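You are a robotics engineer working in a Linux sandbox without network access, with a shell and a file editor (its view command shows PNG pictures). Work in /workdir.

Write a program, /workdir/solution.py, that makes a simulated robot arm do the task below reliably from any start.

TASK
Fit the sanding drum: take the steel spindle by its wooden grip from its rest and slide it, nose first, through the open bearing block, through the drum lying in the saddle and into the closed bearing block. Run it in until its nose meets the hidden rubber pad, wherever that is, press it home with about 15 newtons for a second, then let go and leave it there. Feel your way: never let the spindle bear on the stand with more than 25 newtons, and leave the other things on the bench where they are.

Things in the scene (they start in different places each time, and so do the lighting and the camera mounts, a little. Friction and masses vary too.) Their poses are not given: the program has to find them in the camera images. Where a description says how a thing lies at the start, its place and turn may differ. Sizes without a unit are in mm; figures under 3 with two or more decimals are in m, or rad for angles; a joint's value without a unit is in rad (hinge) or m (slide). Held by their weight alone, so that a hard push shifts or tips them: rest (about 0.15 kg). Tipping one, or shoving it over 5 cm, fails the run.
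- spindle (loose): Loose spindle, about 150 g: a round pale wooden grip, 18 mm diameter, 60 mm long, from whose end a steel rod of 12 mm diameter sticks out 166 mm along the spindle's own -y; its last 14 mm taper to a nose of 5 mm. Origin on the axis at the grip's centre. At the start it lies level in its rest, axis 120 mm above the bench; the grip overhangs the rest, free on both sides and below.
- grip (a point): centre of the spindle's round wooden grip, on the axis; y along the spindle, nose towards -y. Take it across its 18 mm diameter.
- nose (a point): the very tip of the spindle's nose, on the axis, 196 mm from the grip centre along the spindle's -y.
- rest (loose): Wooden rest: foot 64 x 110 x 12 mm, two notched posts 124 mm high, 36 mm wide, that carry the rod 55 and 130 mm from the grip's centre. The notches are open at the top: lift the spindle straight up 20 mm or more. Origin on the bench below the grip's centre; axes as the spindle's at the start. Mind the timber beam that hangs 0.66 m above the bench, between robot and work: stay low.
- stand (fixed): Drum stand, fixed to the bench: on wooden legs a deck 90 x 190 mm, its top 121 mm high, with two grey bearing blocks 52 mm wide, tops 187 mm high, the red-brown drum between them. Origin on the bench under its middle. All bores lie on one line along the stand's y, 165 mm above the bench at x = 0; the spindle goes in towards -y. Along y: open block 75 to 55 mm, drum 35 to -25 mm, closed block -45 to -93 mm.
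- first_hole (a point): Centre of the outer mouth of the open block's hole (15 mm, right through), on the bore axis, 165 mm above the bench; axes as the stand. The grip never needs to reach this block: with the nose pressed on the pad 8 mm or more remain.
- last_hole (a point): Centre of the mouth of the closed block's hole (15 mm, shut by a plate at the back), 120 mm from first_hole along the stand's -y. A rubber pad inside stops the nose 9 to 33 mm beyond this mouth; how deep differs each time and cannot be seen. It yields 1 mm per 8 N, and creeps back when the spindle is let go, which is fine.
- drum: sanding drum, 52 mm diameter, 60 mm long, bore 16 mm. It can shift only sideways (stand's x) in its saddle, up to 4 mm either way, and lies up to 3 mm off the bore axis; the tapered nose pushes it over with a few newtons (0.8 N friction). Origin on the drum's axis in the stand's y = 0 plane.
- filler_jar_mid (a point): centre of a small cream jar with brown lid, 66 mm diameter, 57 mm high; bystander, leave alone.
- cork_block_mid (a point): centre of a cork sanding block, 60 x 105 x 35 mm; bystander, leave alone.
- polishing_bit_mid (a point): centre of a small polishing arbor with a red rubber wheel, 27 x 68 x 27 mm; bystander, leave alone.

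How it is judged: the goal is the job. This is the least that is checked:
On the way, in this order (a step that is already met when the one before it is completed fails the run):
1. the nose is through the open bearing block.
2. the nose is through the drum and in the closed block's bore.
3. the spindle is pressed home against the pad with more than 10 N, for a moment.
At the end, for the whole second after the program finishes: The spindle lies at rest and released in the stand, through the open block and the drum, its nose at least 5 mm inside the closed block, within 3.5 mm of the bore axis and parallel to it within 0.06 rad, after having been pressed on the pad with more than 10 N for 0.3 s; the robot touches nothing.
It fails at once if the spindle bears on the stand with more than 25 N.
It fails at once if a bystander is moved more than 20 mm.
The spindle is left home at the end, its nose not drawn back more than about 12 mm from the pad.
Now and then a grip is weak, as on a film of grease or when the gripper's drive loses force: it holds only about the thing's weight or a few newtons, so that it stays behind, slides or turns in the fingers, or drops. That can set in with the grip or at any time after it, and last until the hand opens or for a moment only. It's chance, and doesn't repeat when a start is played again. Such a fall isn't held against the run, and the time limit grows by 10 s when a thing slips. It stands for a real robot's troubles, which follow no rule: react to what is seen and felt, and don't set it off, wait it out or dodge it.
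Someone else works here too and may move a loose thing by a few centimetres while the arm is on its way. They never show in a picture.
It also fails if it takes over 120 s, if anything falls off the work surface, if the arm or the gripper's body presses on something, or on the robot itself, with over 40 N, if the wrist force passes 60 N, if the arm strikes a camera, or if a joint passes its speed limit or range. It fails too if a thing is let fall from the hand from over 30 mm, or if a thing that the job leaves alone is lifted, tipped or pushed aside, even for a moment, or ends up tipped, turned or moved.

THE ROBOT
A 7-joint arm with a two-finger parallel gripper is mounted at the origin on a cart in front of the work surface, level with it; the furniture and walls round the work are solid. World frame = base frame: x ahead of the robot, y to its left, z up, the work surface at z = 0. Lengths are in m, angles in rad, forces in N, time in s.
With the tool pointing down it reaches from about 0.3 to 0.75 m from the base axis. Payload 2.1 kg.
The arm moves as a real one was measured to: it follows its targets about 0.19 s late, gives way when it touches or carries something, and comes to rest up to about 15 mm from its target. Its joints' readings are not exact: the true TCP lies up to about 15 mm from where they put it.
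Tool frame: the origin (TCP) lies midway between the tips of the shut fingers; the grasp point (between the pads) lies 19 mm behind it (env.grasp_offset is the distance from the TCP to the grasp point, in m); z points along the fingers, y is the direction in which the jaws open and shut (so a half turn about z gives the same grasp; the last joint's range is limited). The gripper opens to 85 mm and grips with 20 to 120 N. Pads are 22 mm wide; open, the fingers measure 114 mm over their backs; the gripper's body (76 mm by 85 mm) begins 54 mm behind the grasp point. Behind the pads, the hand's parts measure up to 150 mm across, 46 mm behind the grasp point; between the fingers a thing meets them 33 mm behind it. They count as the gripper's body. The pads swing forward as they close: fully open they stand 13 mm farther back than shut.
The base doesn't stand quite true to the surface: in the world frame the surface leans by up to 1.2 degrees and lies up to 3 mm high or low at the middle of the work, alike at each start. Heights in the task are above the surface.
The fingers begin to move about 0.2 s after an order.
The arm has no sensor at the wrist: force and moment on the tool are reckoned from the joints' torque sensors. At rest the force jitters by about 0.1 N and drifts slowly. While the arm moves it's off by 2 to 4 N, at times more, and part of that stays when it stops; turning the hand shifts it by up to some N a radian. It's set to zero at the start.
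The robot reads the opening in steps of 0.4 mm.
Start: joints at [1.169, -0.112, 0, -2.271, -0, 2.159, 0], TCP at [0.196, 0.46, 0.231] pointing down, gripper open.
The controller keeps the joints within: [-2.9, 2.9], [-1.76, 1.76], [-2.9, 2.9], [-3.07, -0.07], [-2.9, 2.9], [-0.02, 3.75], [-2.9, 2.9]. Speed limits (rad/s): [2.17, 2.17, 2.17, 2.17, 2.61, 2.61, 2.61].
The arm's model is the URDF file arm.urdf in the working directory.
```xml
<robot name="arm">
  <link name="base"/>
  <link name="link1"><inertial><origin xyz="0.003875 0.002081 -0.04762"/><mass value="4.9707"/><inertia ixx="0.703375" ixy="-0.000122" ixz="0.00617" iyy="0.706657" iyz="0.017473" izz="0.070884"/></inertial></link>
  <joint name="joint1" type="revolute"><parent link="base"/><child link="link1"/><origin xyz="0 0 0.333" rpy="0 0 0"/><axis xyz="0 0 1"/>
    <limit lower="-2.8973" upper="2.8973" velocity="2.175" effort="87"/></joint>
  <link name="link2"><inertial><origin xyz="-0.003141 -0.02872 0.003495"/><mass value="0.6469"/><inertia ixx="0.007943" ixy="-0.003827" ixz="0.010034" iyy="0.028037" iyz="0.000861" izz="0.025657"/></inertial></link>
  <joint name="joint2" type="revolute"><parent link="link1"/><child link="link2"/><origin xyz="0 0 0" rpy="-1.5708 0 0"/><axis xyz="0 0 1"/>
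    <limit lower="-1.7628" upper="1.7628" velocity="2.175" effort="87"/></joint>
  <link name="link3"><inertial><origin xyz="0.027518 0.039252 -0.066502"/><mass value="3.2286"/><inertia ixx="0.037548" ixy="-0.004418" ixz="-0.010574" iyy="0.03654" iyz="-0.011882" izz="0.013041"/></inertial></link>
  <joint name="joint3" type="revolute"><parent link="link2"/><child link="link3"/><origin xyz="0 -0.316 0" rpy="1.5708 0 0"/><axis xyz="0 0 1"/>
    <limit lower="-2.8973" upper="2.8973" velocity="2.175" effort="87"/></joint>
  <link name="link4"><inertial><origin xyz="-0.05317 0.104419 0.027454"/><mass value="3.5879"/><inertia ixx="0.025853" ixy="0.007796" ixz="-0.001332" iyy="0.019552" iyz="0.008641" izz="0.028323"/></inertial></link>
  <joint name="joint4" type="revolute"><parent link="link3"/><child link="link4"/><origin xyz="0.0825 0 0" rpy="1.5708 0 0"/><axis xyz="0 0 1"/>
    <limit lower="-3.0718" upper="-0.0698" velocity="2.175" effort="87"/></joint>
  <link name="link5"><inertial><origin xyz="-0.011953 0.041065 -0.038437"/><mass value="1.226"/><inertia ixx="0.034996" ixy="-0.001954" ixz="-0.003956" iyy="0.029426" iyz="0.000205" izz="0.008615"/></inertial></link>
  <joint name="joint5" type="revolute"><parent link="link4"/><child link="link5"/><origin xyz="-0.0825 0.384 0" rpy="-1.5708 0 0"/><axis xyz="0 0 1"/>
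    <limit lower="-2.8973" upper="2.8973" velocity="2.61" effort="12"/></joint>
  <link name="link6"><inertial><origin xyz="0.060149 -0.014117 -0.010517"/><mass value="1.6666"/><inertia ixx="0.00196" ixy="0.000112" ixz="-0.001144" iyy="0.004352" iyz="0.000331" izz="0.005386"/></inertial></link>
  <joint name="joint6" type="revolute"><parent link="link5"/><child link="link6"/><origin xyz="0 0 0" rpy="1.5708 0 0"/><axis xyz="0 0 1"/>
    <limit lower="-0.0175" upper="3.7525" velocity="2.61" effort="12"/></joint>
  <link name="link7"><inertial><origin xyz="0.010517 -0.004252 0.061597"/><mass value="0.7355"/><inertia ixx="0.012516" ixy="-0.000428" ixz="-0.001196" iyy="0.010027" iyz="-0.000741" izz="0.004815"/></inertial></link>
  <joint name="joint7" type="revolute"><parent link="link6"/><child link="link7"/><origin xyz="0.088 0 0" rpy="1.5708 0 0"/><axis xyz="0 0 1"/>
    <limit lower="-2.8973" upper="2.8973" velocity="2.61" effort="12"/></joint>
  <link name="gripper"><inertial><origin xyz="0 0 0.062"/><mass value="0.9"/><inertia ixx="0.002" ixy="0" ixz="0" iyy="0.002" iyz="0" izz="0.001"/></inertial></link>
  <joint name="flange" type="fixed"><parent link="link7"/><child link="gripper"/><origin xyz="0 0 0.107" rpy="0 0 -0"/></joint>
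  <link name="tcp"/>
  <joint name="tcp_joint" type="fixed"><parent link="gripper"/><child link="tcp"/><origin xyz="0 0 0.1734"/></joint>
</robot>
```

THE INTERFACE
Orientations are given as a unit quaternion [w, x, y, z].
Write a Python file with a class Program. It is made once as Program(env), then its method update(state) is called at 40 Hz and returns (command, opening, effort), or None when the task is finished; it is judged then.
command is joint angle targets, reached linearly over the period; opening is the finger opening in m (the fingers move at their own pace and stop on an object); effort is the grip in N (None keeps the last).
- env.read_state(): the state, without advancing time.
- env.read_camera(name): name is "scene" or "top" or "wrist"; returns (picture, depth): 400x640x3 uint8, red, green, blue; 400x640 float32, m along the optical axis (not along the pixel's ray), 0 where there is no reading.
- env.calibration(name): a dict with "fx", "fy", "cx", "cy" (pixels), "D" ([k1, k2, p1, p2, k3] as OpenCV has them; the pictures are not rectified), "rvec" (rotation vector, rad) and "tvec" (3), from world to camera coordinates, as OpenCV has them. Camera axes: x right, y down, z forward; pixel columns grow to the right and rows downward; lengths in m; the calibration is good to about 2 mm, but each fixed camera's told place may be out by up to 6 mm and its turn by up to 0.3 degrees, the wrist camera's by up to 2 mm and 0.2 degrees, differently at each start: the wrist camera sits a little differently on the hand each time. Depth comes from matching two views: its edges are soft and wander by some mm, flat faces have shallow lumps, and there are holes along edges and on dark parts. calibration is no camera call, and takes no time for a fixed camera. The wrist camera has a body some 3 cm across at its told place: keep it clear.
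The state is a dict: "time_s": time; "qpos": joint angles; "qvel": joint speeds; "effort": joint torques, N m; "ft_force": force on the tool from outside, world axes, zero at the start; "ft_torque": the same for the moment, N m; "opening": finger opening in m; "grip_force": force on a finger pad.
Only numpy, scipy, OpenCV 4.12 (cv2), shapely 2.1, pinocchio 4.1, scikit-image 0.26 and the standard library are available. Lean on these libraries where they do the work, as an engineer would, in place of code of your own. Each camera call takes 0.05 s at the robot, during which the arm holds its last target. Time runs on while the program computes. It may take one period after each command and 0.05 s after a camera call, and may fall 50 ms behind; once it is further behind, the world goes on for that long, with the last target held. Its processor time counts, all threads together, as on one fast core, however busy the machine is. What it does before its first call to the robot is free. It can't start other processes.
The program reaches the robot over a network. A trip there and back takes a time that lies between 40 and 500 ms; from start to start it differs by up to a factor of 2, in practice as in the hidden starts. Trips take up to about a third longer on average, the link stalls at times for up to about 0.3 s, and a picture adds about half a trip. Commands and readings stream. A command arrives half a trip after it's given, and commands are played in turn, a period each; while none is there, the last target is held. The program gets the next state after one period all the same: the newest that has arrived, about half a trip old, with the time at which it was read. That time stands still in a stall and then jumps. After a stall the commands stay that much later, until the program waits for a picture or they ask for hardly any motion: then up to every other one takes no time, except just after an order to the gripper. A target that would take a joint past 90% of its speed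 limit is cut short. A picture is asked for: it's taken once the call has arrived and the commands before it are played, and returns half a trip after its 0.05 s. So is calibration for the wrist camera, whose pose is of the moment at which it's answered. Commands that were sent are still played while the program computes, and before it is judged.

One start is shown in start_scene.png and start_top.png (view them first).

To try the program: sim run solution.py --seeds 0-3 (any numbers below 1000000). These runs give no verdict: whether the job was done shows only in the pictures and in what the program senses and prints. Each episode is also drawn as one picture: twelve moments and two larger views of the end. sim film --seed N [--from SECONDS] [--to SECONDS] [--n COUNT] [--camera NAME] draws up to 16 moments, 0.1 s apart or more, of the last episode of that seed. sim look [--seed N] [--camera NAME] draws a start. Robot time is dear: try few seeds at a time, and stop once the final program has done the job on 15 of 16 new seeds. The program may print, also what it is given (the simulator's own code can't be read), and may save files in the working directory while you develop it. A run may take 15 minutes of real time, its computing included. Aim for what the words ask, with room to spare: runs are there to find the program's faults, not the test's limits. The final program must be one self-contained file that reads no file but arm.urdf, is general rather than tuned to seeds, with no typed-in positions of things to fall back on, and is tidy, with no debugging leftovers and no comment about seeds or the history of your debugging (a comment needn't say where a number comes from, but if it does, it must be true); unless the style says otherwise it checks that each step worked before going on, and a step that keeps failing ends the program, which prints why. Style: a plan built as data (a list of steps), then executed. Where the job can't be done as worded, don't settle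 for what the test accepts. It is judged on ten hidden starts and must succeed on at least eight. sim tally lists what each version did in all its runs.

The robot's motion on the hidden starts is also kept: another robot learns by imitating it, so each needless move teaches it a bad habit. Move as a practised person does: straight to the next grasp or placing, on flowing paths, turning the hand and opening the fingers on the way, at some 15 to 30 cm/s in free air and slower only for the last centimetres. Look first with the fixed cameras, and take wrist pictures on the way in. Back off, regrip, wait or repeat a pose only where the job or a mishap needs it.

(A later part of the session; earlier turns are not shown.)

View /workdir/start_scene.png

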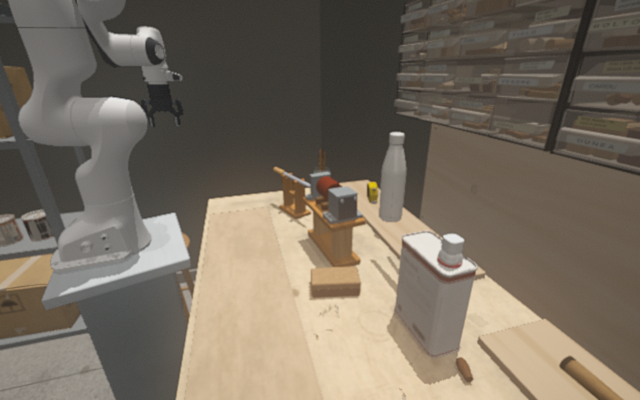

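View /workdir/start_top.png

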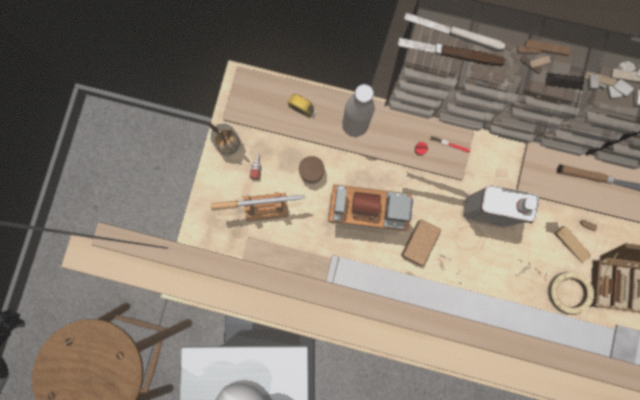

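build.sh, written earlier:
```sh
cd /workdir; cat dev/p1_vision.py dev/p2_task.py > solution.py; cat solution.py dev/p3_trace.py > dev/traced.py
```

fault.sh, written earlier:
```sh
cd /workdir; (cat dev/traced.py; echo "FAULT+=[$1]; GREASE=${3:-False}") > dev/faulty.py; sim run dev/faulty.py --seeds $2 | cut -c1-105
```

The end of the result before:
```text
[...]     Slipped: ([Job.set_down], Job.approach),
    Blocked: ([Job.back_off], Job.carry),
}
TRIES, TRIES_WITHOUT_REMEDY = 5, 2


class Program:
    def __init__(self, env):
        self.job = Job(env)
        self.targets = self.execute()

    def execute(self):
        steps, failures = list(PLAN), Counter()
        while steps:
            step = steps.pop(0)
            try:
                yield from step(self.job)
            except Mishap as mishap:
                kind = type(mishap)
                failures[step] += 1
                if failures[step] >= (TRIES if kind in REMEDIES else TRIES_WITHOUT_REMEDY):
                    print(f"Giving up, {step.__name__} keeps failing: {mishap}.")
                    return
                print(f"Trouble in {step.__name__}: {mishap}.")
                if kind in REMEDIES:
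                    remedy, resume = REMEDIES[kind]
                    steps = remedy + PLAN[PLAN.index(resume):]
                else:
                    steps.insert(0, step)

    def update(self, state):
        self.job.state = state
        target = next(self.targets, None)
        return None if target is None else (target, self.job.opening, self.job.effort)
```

```bash
cd /workdir && cat dev/p2_task.py
```

```bash
cd /workdir && cat dev/p1_vision.py; cat dev/p3_trace.py; cat dev/fault.sh dev/build.sh
```

```text


# ----------------------------------------------------------------------- arm

class Arm:
    """Kinematics, and the joint targets that make the soft, sticky arm follow a path.

    The drives act like springs and dampers at the joints and at the flange, with
    dry friction that differs by direction; the figures were measured in free air.
    """

    JOINT_STIFFNESS = np.diag([40.0, 30, 50, 25, 35, 25, 10])
    FLANGE_STIFFNESS = np.diag([400.0, 400, 400, 15, 15, 15])
    JOINT_DAMPING = np.diag([4.5, 7.0, 5.4, 5.1, 3.4, 1.9, 1.25])
    FLANGE_DAMPING = np.diag([37.0, 37, 37, 1.7, 1.7, 1.7])
    FRICTION_FORWARD = np.array([1.28, 1.00, 1.04, 0.17, 0.99, 0.71, 0.37])
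    FRICTION_BACKWARD = np.array([-0.19, -1.08, -0.15, -1.39, -0.75, -0.78, -0.32])

    def __init__(self):
        self.model = pin.buildModelFromUrdf("arm.urdf")
        self.data = self.model.createData()
        self.tcp, self.flange = self.model.getFrameId("tcp"), self.model.getFrameId("gripper")
        self.low = self.model.lowerPositionLimit + 0.08
        self.high = self.model.upperPositionLimit - 0.08
        self.q, self.speed = np.zeros(7), np.zeros(7)
        self.heading, self.friction = np.zeros(7), np.zeros(7)

    def pose(self, q):
        pin.framesForwardKinematics(self.model, self.data, q)
        return self.data.oMf[self.tcp].copy()

    def jacobian(self, q, frame):
        return pin.computeFrameJacobian(self.model, self.data, q, frame, pin.LOCAL_WORLD_ALIGNED)

    def solve(self, goal, q, elbow=None):
        """The joint angles close to q that put the TCP at a nearby goal (and joint 3 at `elbow`)."""
        for _ in range(8):
            now, j = self.pose(q), self.jacobian(q, self.tcp)
            error = np.r_[goal.translation - now.translation, pin.log3(goal.rotation @ now.rotation.T)]
            if elbow is not None:
                j, error = np.vstack([j, np.eye(7)[2]]), np.r_[error, elbow - q[2]]
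            if np.abs(error).max() < 1e-6:
                break
            q = q + j.T @ np.linalg.solve(j @ j.T + 1e-5 * np.eye(len(j)), error)
            q = np.clip(q, self.low, self.high)
        if np.abs(error).max() > 2e-3:
            raise Mishap("the arm can't reach there")
        return q

    def target(self, q, loads):
        """The target that takes the arm to q while it exerts (point on the tool, force) loads."""
        speed = (q - self.q) / DT
        self.heading = np.clip(self.heading + (q - self.q) / 2e-4, -1, 1)
        friction = np.abs(self.heading) * np.where(self.heading > 0, self.FRICTION_FORWARD,
                                                   self.FRICTION_BACKWARD)
        self.friction += np.clip(friction - self.friction, -0.5, 0.5)
        j = self.jacobian(q, self.flange)
        torque = self.friction + (self.JOINT_DAMPING + j.T @ self.FLANGE_DAMPING @ j) @ speed
        torque += pin.crba(self.model, self.data, q) @ np.clip((speed - self.speed) / DT, -3, 3)
        rotation, j_tcp = self.pose(q).rotation, self.jacobian(q, self.tcp)
        for point, force in loads:
            torque += j_tcp.T @ np.r_[force, np.cross(rotation @ point, force)]
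        self.q, self.speed = q, speed
        offset = np.linalg.solve(self.JOINT_STIFFNESS + j.T @ self.FLANGE_STIFFNESS @ j, torque)
        return np.clip(q + offset, self.low - 0.05, self.high + 0.05)


def curve(start, goal, bulge=(0, 0, 0)):
    """A path of poses over u in 0..1, bowed by `bulge` at its middle."""
    return lambda u: shifted(blend(start, goal, u), 4 * u * (1 - u) * np.asarray(bulge))


def timed(path, speed, braking):
    """A path's u for each period: speed up smoothly, cruise, and ease into the end."""
    knots = np.linspace(0, 1, 41)
    poses = [path(u) for u in knots]
    lengths = np.cumsum([0] + [
        max(np.linalg.norm(b.translation - a.translation),
            0.25 * np.linalg.norm(pin.log3(a.rotation.T @ b.rotation)), 1e-7)
        for a, b in zip(poses, poses[1:])])
    starting = 0.3
    duration = max(lengths[-1] / speed + (starting + braking) / 2, 0.8 * (starting + braking))
    t = np.arange(DT, duration, DT)
    travelled = np.cumsum(ease(t / starting) * ease((duration - t) / braking))
    return np.interp(travelled / travelled[-1] * lengths[-1], lengths, knots)


# ----------------------------------------------------------------------- job

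# The fingers' pitch from straight down towards the nose: as a rule, and on the bench.
PITCH, BENCH_PITCHES = np.radians(70), np.radians([45, 30])
BACKSET = 0.005                 # of the pads from the grip's centre: keeps its end off the palm
ELBOW = -0.85                   # joint 3; leans the elbow out and down, clear of the beam
OPEN, BENCH_OPEN = 0.048, 0.034
FIRM, LIGHT, WEAK = 100, 20, 15     # grip forces; a weak grip can't hold the spindle level
LIFT, STANDOFF = 0.030, 0.025
WEIGHT, BALANCE_POINT = 1.5, 0.095
CONTACT_FORCE, PRESS_FORCE, PRESS_TIME = 5.0, 15.0, 1.0
MAX_LEAD = 0.032                # of the path over the arm; bounds the push on an obstacle
MAX_DEPTH = PAD_FARTHEST + 0.020    # of the path; keeps the fingers off the open block

# The half-open hand as spheres (x, y, z, radius) in the TCP frame, fingertips first.
HAND = np.array([[0, 20, -10, 12], [0, -20, -10, 12], [0, 32, -45, 18], [0, -32, -45, 18],
                 [0, 40, -72, 24], [0, -40, -72, 24], [0, 0, -105, 45], [0, 0, -155, 48],
                 [-70, 0, -142, 25], [0, 0, -220, 55]]) / 1000
ROD = np.linspace([0, GRIP_HALF, 0], [0, -NOSE, 0], 14)


class Lost(Mishap):
    """The spindle isn't where it was expected to lie."""


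class Missed(Mishap):
    """The spindle must be taken anew from where it lies."""


class Slipped(Mishap):
    """The spindle is no longer held as it was taken."""


class Blocked(Mishap):
    """The nose stopped short of the pad."""


class LayDown:
    """A way down for a hanging spindle: over to a strip of bench, then an arc about its nose."""

    def __init__(self, held, height, droop, shift, turn):
        self.grip, self.floor = held.translation, held.translation[2] - height
        self.steep = np.arcsin(np.clip(height / NOSE, 0, 0.93))     # with the nose on the bench
        self.droop = self.steep if droop is None else droop
        self.heading, self.shift, self.turn = yaw_of(held), np.array(shift), turn

    def at(self, u):
        """The spindle's pose: on its way over for u in 0..1, going down for u in 1..2."""
        over, down = min(u, 1), max(u - 1, 0)
        level = place(*(self.grip + over * self.shift), self.heading + over * self.turn)
        slope = self.steep + down * (0.09 - self.steep)
        arc = NOSE * np.array([0, np.cos(slope) - np.cos(self.steep), np.sin(slope) - np.sin(self.steep)])
        return pitched(level * place(*arc), slope + (1 - over) * (self.droop - self.steep))

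    def lying(self):
        return place(*self.at(2).translation[:2], self.floor + GRIP_RADIUS, self.heading + self.turn)


class Job:
    """What is known of the scene, and the steps as generators of joint targets."""

    def __init__(self, env):
        self.env, self.arm = env, Arm()
        self.state = None
        self.opening, self.effort = 0.085, FIRM
        self.lens = self.mount = None       # the wrist camera, and its pose on the TCP
        self.view = self.bench = None       # the last wrist view, and the map of the bench
        self.stand = self.spindle = None
        self.pitch = PITCH
        self.taken_at = None                # the TCP's pose when the fingers closed
        self.hold = None                    # the spindle's pose on the TCP while it is held
        self.entering = False               # whether the held spindle has been run at the bores
        self.push = 0.0                     # force exerted along the bore axis
        self.force_zero = np.zeros(3)

    # Sensing

    def hand(self):
        """The TCP's pose as measured."""
        return self.arm.pose(self.state["qpos"])

    def aim(self):
        """The TCP's pose as last asked for."""
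        return self.arm.pose(self.arm.q)

    def look(self):
        picture, depth = self.env.read_camera("wrist")
        self.state = self.env.read_state()
        self.view = View(picture, depth, self.lens, self.hand() * self.mount)

    def in_fingers(self):
        """Whether the fingers rest on the grip; they read less if it is near their tips."""
        return 0.009 < self.state["opening"] < 0.022

    def check_grip(self):
        if not self.in_fingers():
            raise Slipped("the spindle has left the fingers")
        if self.state["grip_force"] < WEAK:
            raise Slipped("the grip has gone weak")

    def resistance(self):
        return (self.state["ft_force"] - self.force_zero) @ self.stand.rotation[:, 1]

    def height_of(self, pose):
        return to_local(self.stand, pose.translation)[2]

    def depth_of(self, spindle):
        return FIRST_HOLE - to_local(self.stand, nose_of(spindle))[1]

    def in_stand(self, spindle):
        """Whether the rod passes through the first hole."""
        depth = self.depth_of(spindle)
        x, _, z = to_local(self.stand, to_world(spindle, [0, depth - NOSE, 0]))
        return 0 < depth < NOSE and np.hypot(x, z - BORE_HEIGHT) < 0.008

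    def on_axis(self, depth):
        """The spindle's pose on the bore axis with its nose at a depth."""
        bore = self.stand * place(y=FIRST_HOLE + NOSE - depth, z=BORE_HEIGHT)
        return axis_frame(bore.translation, bore.rotation[:, 1])

    def bore_guesses(self):
        return [self.on_axis(depth) for depth in (0.14, 0.10, 0.06)]

    def see_stand(self):
        stand = fit_stand(self.view, self.stand)
        if stand is not None:
            self.stand = stand
        return stand is not None

    def see_spindle(self, guesses, min_outline=0.55):
        """The spindle as fitted from the first guess that the last view bears out, or None."""
        for guess in guesses:
            hidden = self.depth_of(guess) + 0.01 if self.in_stand(guess) else 0.0
            spindle = fit_spindle(self.view, guess, NOSE - hidden, min_outline)
            if spindle is not None:
                return spindle
        return None

    def see_held(self):
        """The spindle in the hand, also if it has drooped. One that hangs is seen end on: None."""
        expected = self.hand() * self.hold
        return self.see_spindle([pitched(expected, a) for a in (0, 0.1, 0.2, 0.3, 0.45)], 0.2)

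    def see_entered(self):
        """Whether the last view shows the spindle in the stand, whatever the hand believes."""
        self.see_stand()
        if rod_in_hole(self.view, self.stand):
            return True
        spindle = self.see_spindle(self.bore_guesses())
        return spindle is not None and self.in_stand(spindle)

    def map_bench(self, spindle):
        """Update the map from the last view, leaving out the fingers and the spindle, hanging or not."""
        x, y, z = to_local(spindle, self.view.points).T
        own = (np.abs(x) < 0.016) & (y > -NOSE - 0.016) & (y < GRIP_HALF + 0.016) & (z < 0.016)
        own &= to_local(self.stand, self.view.points)[:, 2] > 0.005
        own |= np.linalg.norm(to_local(self.hand(), self.view.points) - [0, 0, -0.05], axis=1) < 0.085
        self.bench.update(self.stand, self.view.points[~own & ~self.view.smeared(5, 0.025)])

    def check_hold(self, max_turn):
        """Measure how the spindle sits in the hand, and object if it has slipped."""
        self.check_grip()
        spindle = self.see_held()
        if spindle is None or angle_between(spindle, self.hand() * self.hold) > max_turn:
            raise Slipped("the spindle has turned in the fingers")
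        self.spindle, self.hold = spindle, self.hand().inverse() * spindle

    # Moving

    def tick(self, q=None):
        loads = []
        if self.hold is not None:
            loads = [(to_world(self.hold, [0, -BALANCE_POINT, 0]), WEIGHT * UP),
                     (nose_of(self.hold), -self.push * self.stand.rotation[:, 1])]
        return self.arm.target(self.arm.q if q is None else q, loads)

    def follow(self, path, speed=0.25, braking=0.5, elbow=None, carrying=False):
        joints = [self.arm.q]
        for u in timed(path, speed, braking):
            lean = None if elbow is None else (1 - u) * joints[0][2] + u * elbow
            joints.append(self.arm.solve(path(u), joints[-1], lean))
        limit = max(np.linalg.norm(self.state["ft_force"]), 8) + 12
        for q in joints[1:]:
            if np.linalg.norm(self.state["ft_force"]) > limit:
                self.arm.q = np.array(self.state["qpos"])
                raise Mishap("the hand has run into something")
            if carrying:
                self.check_grip()
            yield self.tick(q)

    def move(self, goal, **how):
        yield from self.follow(curve(self.aim(), goal), **how)

    def descend(self, goal, **how):
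        """Move to a lower pose along a curve that arrives from above."""
        across = (goal.translation - self.aim().translation) * [1, 1, 0]
        yield from self.follow(curve(self.aim(), goal, across / 4), **how)

    def glide(self, goal):
        """Take the held spindle to a goal, bowing the path away from the stand if need be."""
        self.entering = False
        start = self.aim() * self.hold
        keep_out = np.array([[-0.045, 0.045, -0.105, FIRST_HOLE, 0, 0.191]])
        rise = 0.4 * (max(self.height_of(start), self.height_of(goal)) > 0.2)
        for bow in np.arange(0, 0.2, 0.01):
            path = curve(start, goal, bow * (self.stand.rotation[:, 1] + rise * UP) + 0.004 * UP)
            gaps = [box_distance(to_local(self.stand, to_world(path(u), ROD)), keep_out).min()
                    for u in np.linspace(0, 1, 21)]
            if min(gaps) > min(0.02, gaps[0] - 0.001):
                break
        else:
            raise Mishap("there is no way round the stand")
        yield from self.follow(lambda u: path(u) * self.hold.inverse(), speed=0.2, carrying=True)

    def work_fingers(self, opening, done):
        self.opening, self.effort = opening, FIRM
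        for _ in range(round(2.0 / DT)):
            if done():
                return
            yield self.tick()

    def open_width(self):
        return OPEN if self.pitch == PITCH else BENCH_OPEN

    def open_fingers(self):
        for self.push in np.arange(self.push, 0, -2.0):
            yield self.tick()
        self.hold, self.push = None, 0.0
        yield from self.work_fingers(self.open_width(), lambda: self.state["opening"] > 0.026)

    def hand_pose(self, spindle, pitch):
        """The TCP's pose for taking a spindle by its grip, with the fingertips above the bench."""
        s, c = np.sin(pitch), np.cos(pitch)
        rotation = np.array([[0, 1, 0], [c, 0, -s], [-s, 0, -c]])
        pose = spindle * pin.SE3(rotation, [0, BACKSET, 0] + self.env.grasp_offset * rotation[:, 2])
        if self.height_of(spindle) > 0.03:
            return pose
        lowest = to_world(pose, [[-0.011, 0, 0], [0.011, 0, 0]])[:, 2].min()
< truncated lines 326-342 >
...self.state["qpos"])
        self.lens = self.env.calibration("wrist")
        self.mount = self.hand().inverse() * camera_pose(self.lens)
        top = self.env.calibration("top")
        self.bench = BenchMap(View(*self.env.read_camera("top"), top, camera_pose(top), step=1))
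        self.stand = self.bench.find_stand()
        self.spindle = self.bench.find_spindle()
        yield self.tick()

    def approach(self):
        """Bring the open hand above the grip, and measure the spindle from there."""
        self.opening = self.open_width()
        goal = self.hand_pose(self.spindle, self.pitch)
        x, y, z = (self.aim().translation - goal.translation) @ self.spindle.rotation
        turn = np.linalg.norm(pin.log3(goal.rotation.T @ self.aim().rotation))
        hover = shifted(goal, 0.055 * UP + 0.035 * (self.pitch == PITCH) * self.spindle.rotation[:, 1])
        if self.view is None:
            yield from self.move(hover, elbow=ELBOW)
        elif not (abs(x) < 0.012 and -0.01 < y < 0.05 and -0.006 < z < 0.07 and turn < 0.15):
            yield from (self.descend if z > 0.07 else self.move)(hover)
        self.look()
        around = np.abs(to_local(self.spindle, self.view.points) + [0, 0.083, 0]) < [0.13, 0.22, 0.035]
        guesses = spindle_guesses(self.view, around.all(axis=1))
        if self.in_stand(self.spindle):
            guesses = [self.spindle] + self.bore_guesses() + guesses
        spindle = self.see_spindle(guesses)
        if spindle is None:
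            raise Lost("the wrist camera doesn't show the spindle")
        self.spindle = spindle
        self.bench.note_rest(spindle)
        self.see_stand()

    def grasp(self):
        """Come down round the grip and close on it."""
        yield from self.descend(self.hand_pose(self.spindle, self.pitch), speed=0.15)
        yield from self.work_fingers(0.0, lambda: self.state["grip_force"] > 0.6 * FIRM)
        if not self.in_fingers():
            raise Missed(f"the fingers stopped at {self.state['opening'] * 1000:.0f} mm")
        self.taken_at, self.entering = self.aim(), self.in_stand(self.spindle)
        self.hold = self.hand().inverse() * self.spindle

    def lift(self):
        """Lift the spindle straight up, and see that it came along before moving sideways."""
        if self.in_stand(self.spindle):
            return
        rise = max(REST_HEIGHT + LIFT - self.height_of(self.spindle), LIFT)
        yield from self.move(shifted(self.aim(), rise * UP), speed=0.15, braking=0.35, carrying=True)
        self.look()
        self.check_hold(max_turn=0.05)
        self.see_stand()

    def carry(self):
        """Bring the nose before the first hole, or above it if the camera can't see it so."""
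        if self.in_stand(self.aim() * self.hold):
            return
        hole = to_world(self.stand, [0, FIRST_HOLE, BORE_HEIGHT])
        raised = [shifted(self.on_axis(d), 0.055 * UP) for d in np.arange(0, 0.15, 0.01)]
        for goal in [self.on_axis(-STANDOFF)] + raised:
            _, down, ahead = to_local(goal * self.hold.inverse() * self.mount, hole)
            if down / ahead * self.lens["fy"] + self.lens["cy"] > 35:
                break
        yield from self.glide(goal)

    def sight(self):
        """Measure the spindle and the stand in one picture."""
        self.look()
        seen = self.see_stand()
        self.check_hold(max_turn=0.12)
        if not seen and not self.in_stand(self.spindle):
            raise Mishap("the wrist camera doesn't show the stand")
        if self.height_of(self.spindle) > BORE_HEIGHT + 0.03:
            yield from self.glide(self.on_axis(-STANDOFF))
        self.force_zero = self.state["ft_force"].copy()

    def insert(self):
        """Slide the spindle along the bore axis until it meets resistance.

        The force reading drifts as the arm moves, so its zero is tracked while the spindle slides.
        """
        start = self.aim() * self.hold
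        depth = first = self.depth_of(start)
        misalignment = self.on_axis(first).inverse() * start
        self.entering, speed, waited, lined_up = True, 0.0, 0.0, 0.0
        while waited < 0.8:
            held = self.hand() * self.hold
            reached = self.depth_of(held)
            astray = np.linalg.norm(held.translation - self.on_axis(reached).translation)
            if reached > first + 0.03 and astray > 0.009:
                raise Slipped("the hand is pushed off the bore axis")
            # Half way in, a weak grip is carried on with: the stand can't yet bear the spindle alone.
            if not (self.in_fingers() and 0 < reached < 0.08):
                self.check_grip()
            motion = self.arm.jacobian(self.state["qpos"], self.arm.tcp)[:3] @ self.state["qvel"]
            if -motion @ self.stand.rotation[:, 1] > 0.015:
                self.force_zero += 0.04 * (self.state["ft_force"] - self.force_zero)
            elif self.resistance() > CONTACT_FORCE:
                break
            cruise = np.interp(depth, [-0.005, 0.015, LAST_HOLE_DEPTH - 0.020, LAST_HOLE_DEPTH + 0.003],
                               [0.04, 0.065, 0.065, 0.03])
            lined_up += DT / 0.55
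            room = min(reached + MAX_LEAD, MAX_DEPTH if lined_up > 1 else max(first, -0.005)) - depth
            speed += np.clip(np.clip(room / 0.15, 0, cruise) - speed, -0.3 * DT, 0.12 * DT)
            depth += speed * DT
            waited = waited + DT if speed < 0.005 and lined_up > 1 else 0.0
            spindle = self.on_axis(depth) * blend(misalignment, place(), ease(lined_up))
            yield self.tick(self.arm.solve(spindle * self.hold.inverse(), self.arm.q))
        if reached < PAD_NEAREST - 0.005:
            raise Blocked(f"the nose is stopped {reached * 1000:.0f} mm into the stand")

    def lean(self, push, seconds, limit):
        """Trade the arm's spring for a pure push along the bore axis, and keep that up."""
        for _ in range(round(seconds / DT)):
            self.check_grip()
            if self.depth_of(self.hand() * self.hold) > limit:
                raise Slipped("the hand slides on along the grip")
            self.push += 0.25 * (push - self.push)
            self.arm.q = self.arm.q + 0.25 * (self.state["qpos"] - self.arm.q)
            yield self.tick()

    def press(self):
        """Press the nose on the pad; check by a picture and trim the force while it is held."""
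        push = 0.9 * PRESS_FORCE
        limit = min(self.depth_of(self.hand() * self.hold), PAD_FARTHEST + 0.004) + 0.009
        yield from self.lean(push, 0.4, limit)
        self.look()
        if self.depth_of(self.hand() * self.hold) > limit:
            raise Slipped("the hand slides on along the grip")
        self.see_stand()
        self.check_hold(max_turn=0.12)
        limit = self.depth_of(self.spindle) + 0.004
        inside = self.depth_of(self.spindle) - LAST_HOLE_DEPTH
        if inside < PAD_NEAREST - LAST_HOLE_DEPTH - 0.004:
            raise Blocked("the nose is pressed on something short of the pad")
        for _ in range(3):
            before = self.resistance()
            push = min(push + np.clip(PRESS_FORCE - before, -2.5, 2.5), PRESS_FORCE + 3)
            yield from self.lean(push, 0.7 * PRESS_TIME, limit)
            if min(before, self.resistance()) > PRESS_FORCE - 3.5:
                print(f"Pressed home with {before:.1f} to {self.resistance():.1f} N, "
                      f"{inside * 1000:.1f} mm inside the closed block.")
                return
        raise Slipped(f"the push stays at {self.resistance():.0f} N")

    def release(self):
        """Let go and draw the hand back."""
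        yield from self.open_fingers()
        yield from self.move(shifted(self.aim(), 0.045 * self.spindle.rotation[:, 1] + 0.055 * UP),
                             speed=0.2)

    def inspect(self):
        """See that the spindle has stayed home."""
        yield self.tick()
        pressed = self.depth_of(self.spindle)
        self.look()
        self.see_stand()
        spindle = self.see_spindle([self.spindle], 0.2)
        if spindle is None:
            raise Mishap("the wrist camera doesn't show the spindle in the stand")
        self.spindle, self.pitch = spindle, PITCH
        if self.depth_of(spindle) < pressed - 0.008:
            raise Missed("the spindle has come back out")
        print(f"Left {(self.depth_of(spindle) - LAST_HOLE_DEPTH) * 1000:.1f} mm inside the closed block.")

    # The remedies

    def back_off(self):
        """Draw a blocked nose back from what it has met."""
        reached = self.depth_of(self.hand() * self.hold)
        self.push = 0.0
        goal = self.on_axis(reached - 0.015 if reached > 0.025 else -STANDOFF)
        yield from self.move(goal * self.hold.inverse(), speed=0.08)

    def set_down(self):
        """Put a slipping spindle where it is supported, and open the hand."""
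        self.push = 0.0
        yield self.tick()
        self.look()
        self.spindle, known = self.hand() * self.hold, True
        if self.entering:
            entered = self.see_entered()
            if not entered:
                yield from self.move(self.on_axis(-STANDOFF) * self.hold.inverse(), speed=0.08)
                self.look()
                entered = self.see_entered()
            if entered:
                depth = np.clip(self.depth_of(self.spindle), 0.02, PAD_FARTHEST - 0.012)
                self.spindle, self.pitch = self.on_axis(depth), PITCH
            else:
                known = yield from self.lay_on_bench()
        elif np.linalg.norm((self.aim().translation - self.taken_at.translation)[:2]) < 0.002:
            self.spindle = self.taken_at * self.hold
            if self.in_fingers():
                self.effort = LIGHT
                yield from self.move(self.taken_at, speed=0.08)
        else:
            known = yield from self.lay_on_bench()
        yield from self.open_fingers()
        if not known:
            raise Lost("the spindle has dropped")

    def lay_on_bench(self):
        """Lay a hanging spindle on a free strip of the bench; False if it has already dropped."""
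        self.spindle = held = self.hand() * self.hold
        if not self.in_fingers():
            return False
        seen = self.see_held()
        self.map_bench(held)
        droop = None if seen is None else angle_between(seen, held)
        shifts, turns = np.arange(-0.1, 0.101, 0.025), np.arange(-0.9, 0.91, 0.3)
        way = max((LayDown(held, self.height_of(held), droop, (x, y, 0), turn)
                   for x in shifts for y in shifts for turn in turns), key=self.merit)
        self.spindle, self.pitch, self.effort = way.lying(), BENCH_PITCHES[1], LIGHT
        pivot = pin.SE3(np.eye(3), self.hold.translation)
        start = self.aim() * pivot
        end = shifted(self.hand_pose(self.spindle, self.pitch), 0.006 * UP) * pivot
        first, last = start.translation - way.at(0).translation, end.translation - way.at(2).translation

        def path(u):
            at = way.at(u).translation + first + u / 2 * (last - first)
            return pin.SE3(blend(start, end, min(u, 1)).rotation, at) * pivot.inverse()

        yield from self.follow(path, speed=0.15, braking=0.3)
        yield from self.follow(lambda u: path(1 + u), speed=0.12)
        return True

    def merit(self, way):
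        """Room for spindle and hand all along the way counts first, then a short way."""
        lying = way.lying()
        rod = to_world(lying, ROD)
        hand = to_world(self.hand_pose(lying, BENCH_PITCHES[1]), HAND[:, :3]) - way.at(2).translation
        poses = [way.at(u) for u in (0.2, 0.4, 0.6, 0.8, 1, 1.25, 1.5, 1.75, 2)]
        gaps = [self.bench.clearance(rod, 0.012), self.bench.margin(rod[4:]) - 0.02]
        gaps += [self.bench.clearance(to_world(pose, ROD), ROD_RADIUS) for pose in poses[:-2]]
        gaps += [self.bench.clearance(hand + pose.translation, HAND[:, 3]) for pose in poses[3:]]
        room = np.minimum([gap.min() for gap in gaps], 0.015)
        return (room.sum() + 2 * room[:2].sum() - 0.02 * (room < 0).sum()
                - 0.1 * np.linalg.norm(way.shift) - 0.01 * abs(way.turn))

    def search(self):
        """Look down on the bench from above the place where the spindle was lost."""
        self.opening, yaw = OPEN, yaw_of(self.stand)
        x, y, _ = self.spindle.translation
        for aside, back in ((0, 0.09), (0, 0.17), (-0.1, 0.02)):
            vantage = place(x, y, self.stand.translation[2] + 0.225, yaw) * place(aside, back)
            goal = self.hand_pose(vantage, BENCH_PITCHES[0])
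            rise = max(goal.translation[2] - self.aim().translation[2], 0)
            yield from self.follow(curve(self.aim(), goal, rise / 4 * UP))
            self.look()
            self.see_stand()
            local = to_local(self.stand, self.view.points)
            loose = (STAND.distance(local) > 0.004) & (local[:, 2] < 0.18)
            spindle = self.see_spindle(spindle_guesses(self.view, loose & (self.view.ranges > 0.17))
                                       + self.bore_guesses(), 0.65)
            if spindle is not None:
                self.spindle = spindle
                self.pitch = self.choose_pitch()
                return
        raise Mishap("the spindle is nowhere to be seen")


# ---------------------------------------------------------------------- plan

PLAN = [Job.survey, Job.approach, Job.grasp, Job.lift, Job.carry, Job.sight,
        Job.insert, Job.press, Job.release, Job.inspect]

# For each kind of mishap: the steps that put it right, and where the plan is taken up again.
# After any other mishap the step is tried once more.
REMEDIES = {
    Lost: ([Job.search], Job.approach),
    Missed: ([Job.open_fingers], Job.approach),
    Slipped: ([Job.set_down], Job.approach),
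    Blocked: ([Job.back_off], Job.carry),
}
TRIES, TRIES_WITHOUT_REMEDY = 5, 2


class Program:
    def __init__(self, env):
        self.job = Job(env)
        self.targets = self.execute()

    def execute(self):
        steps, failures = list(PLAN), Counter()
        while steps:
            step = steps.pop(0)
            try:
                yield from step(self.job)
            except Mishap as mishap:
                kind = type(mishap)
                failures[step] += 1
                if failures[step] >= (TRIES if kind in REMEDIES else TRIES_WITHOUT_REMEDY):
                    print(f"Giving up, {step.__name__} keeps failing: {mishap}.")
                    return
                print(f"Trouble in {step.__name__}: {mishap}.")
                if kind in REMEDIES:
                    remedy, resume = REMEDIES[kind]
                    steps = remedy + PLAN[PLAN.index(resume):]
                else:
                    steps.insert(0, step)

    def update(self, state):
        self.job.state = state
        target = next(self.targets, None)
        return None if target is None else (target, self.job.opening, self.job.effort)
```

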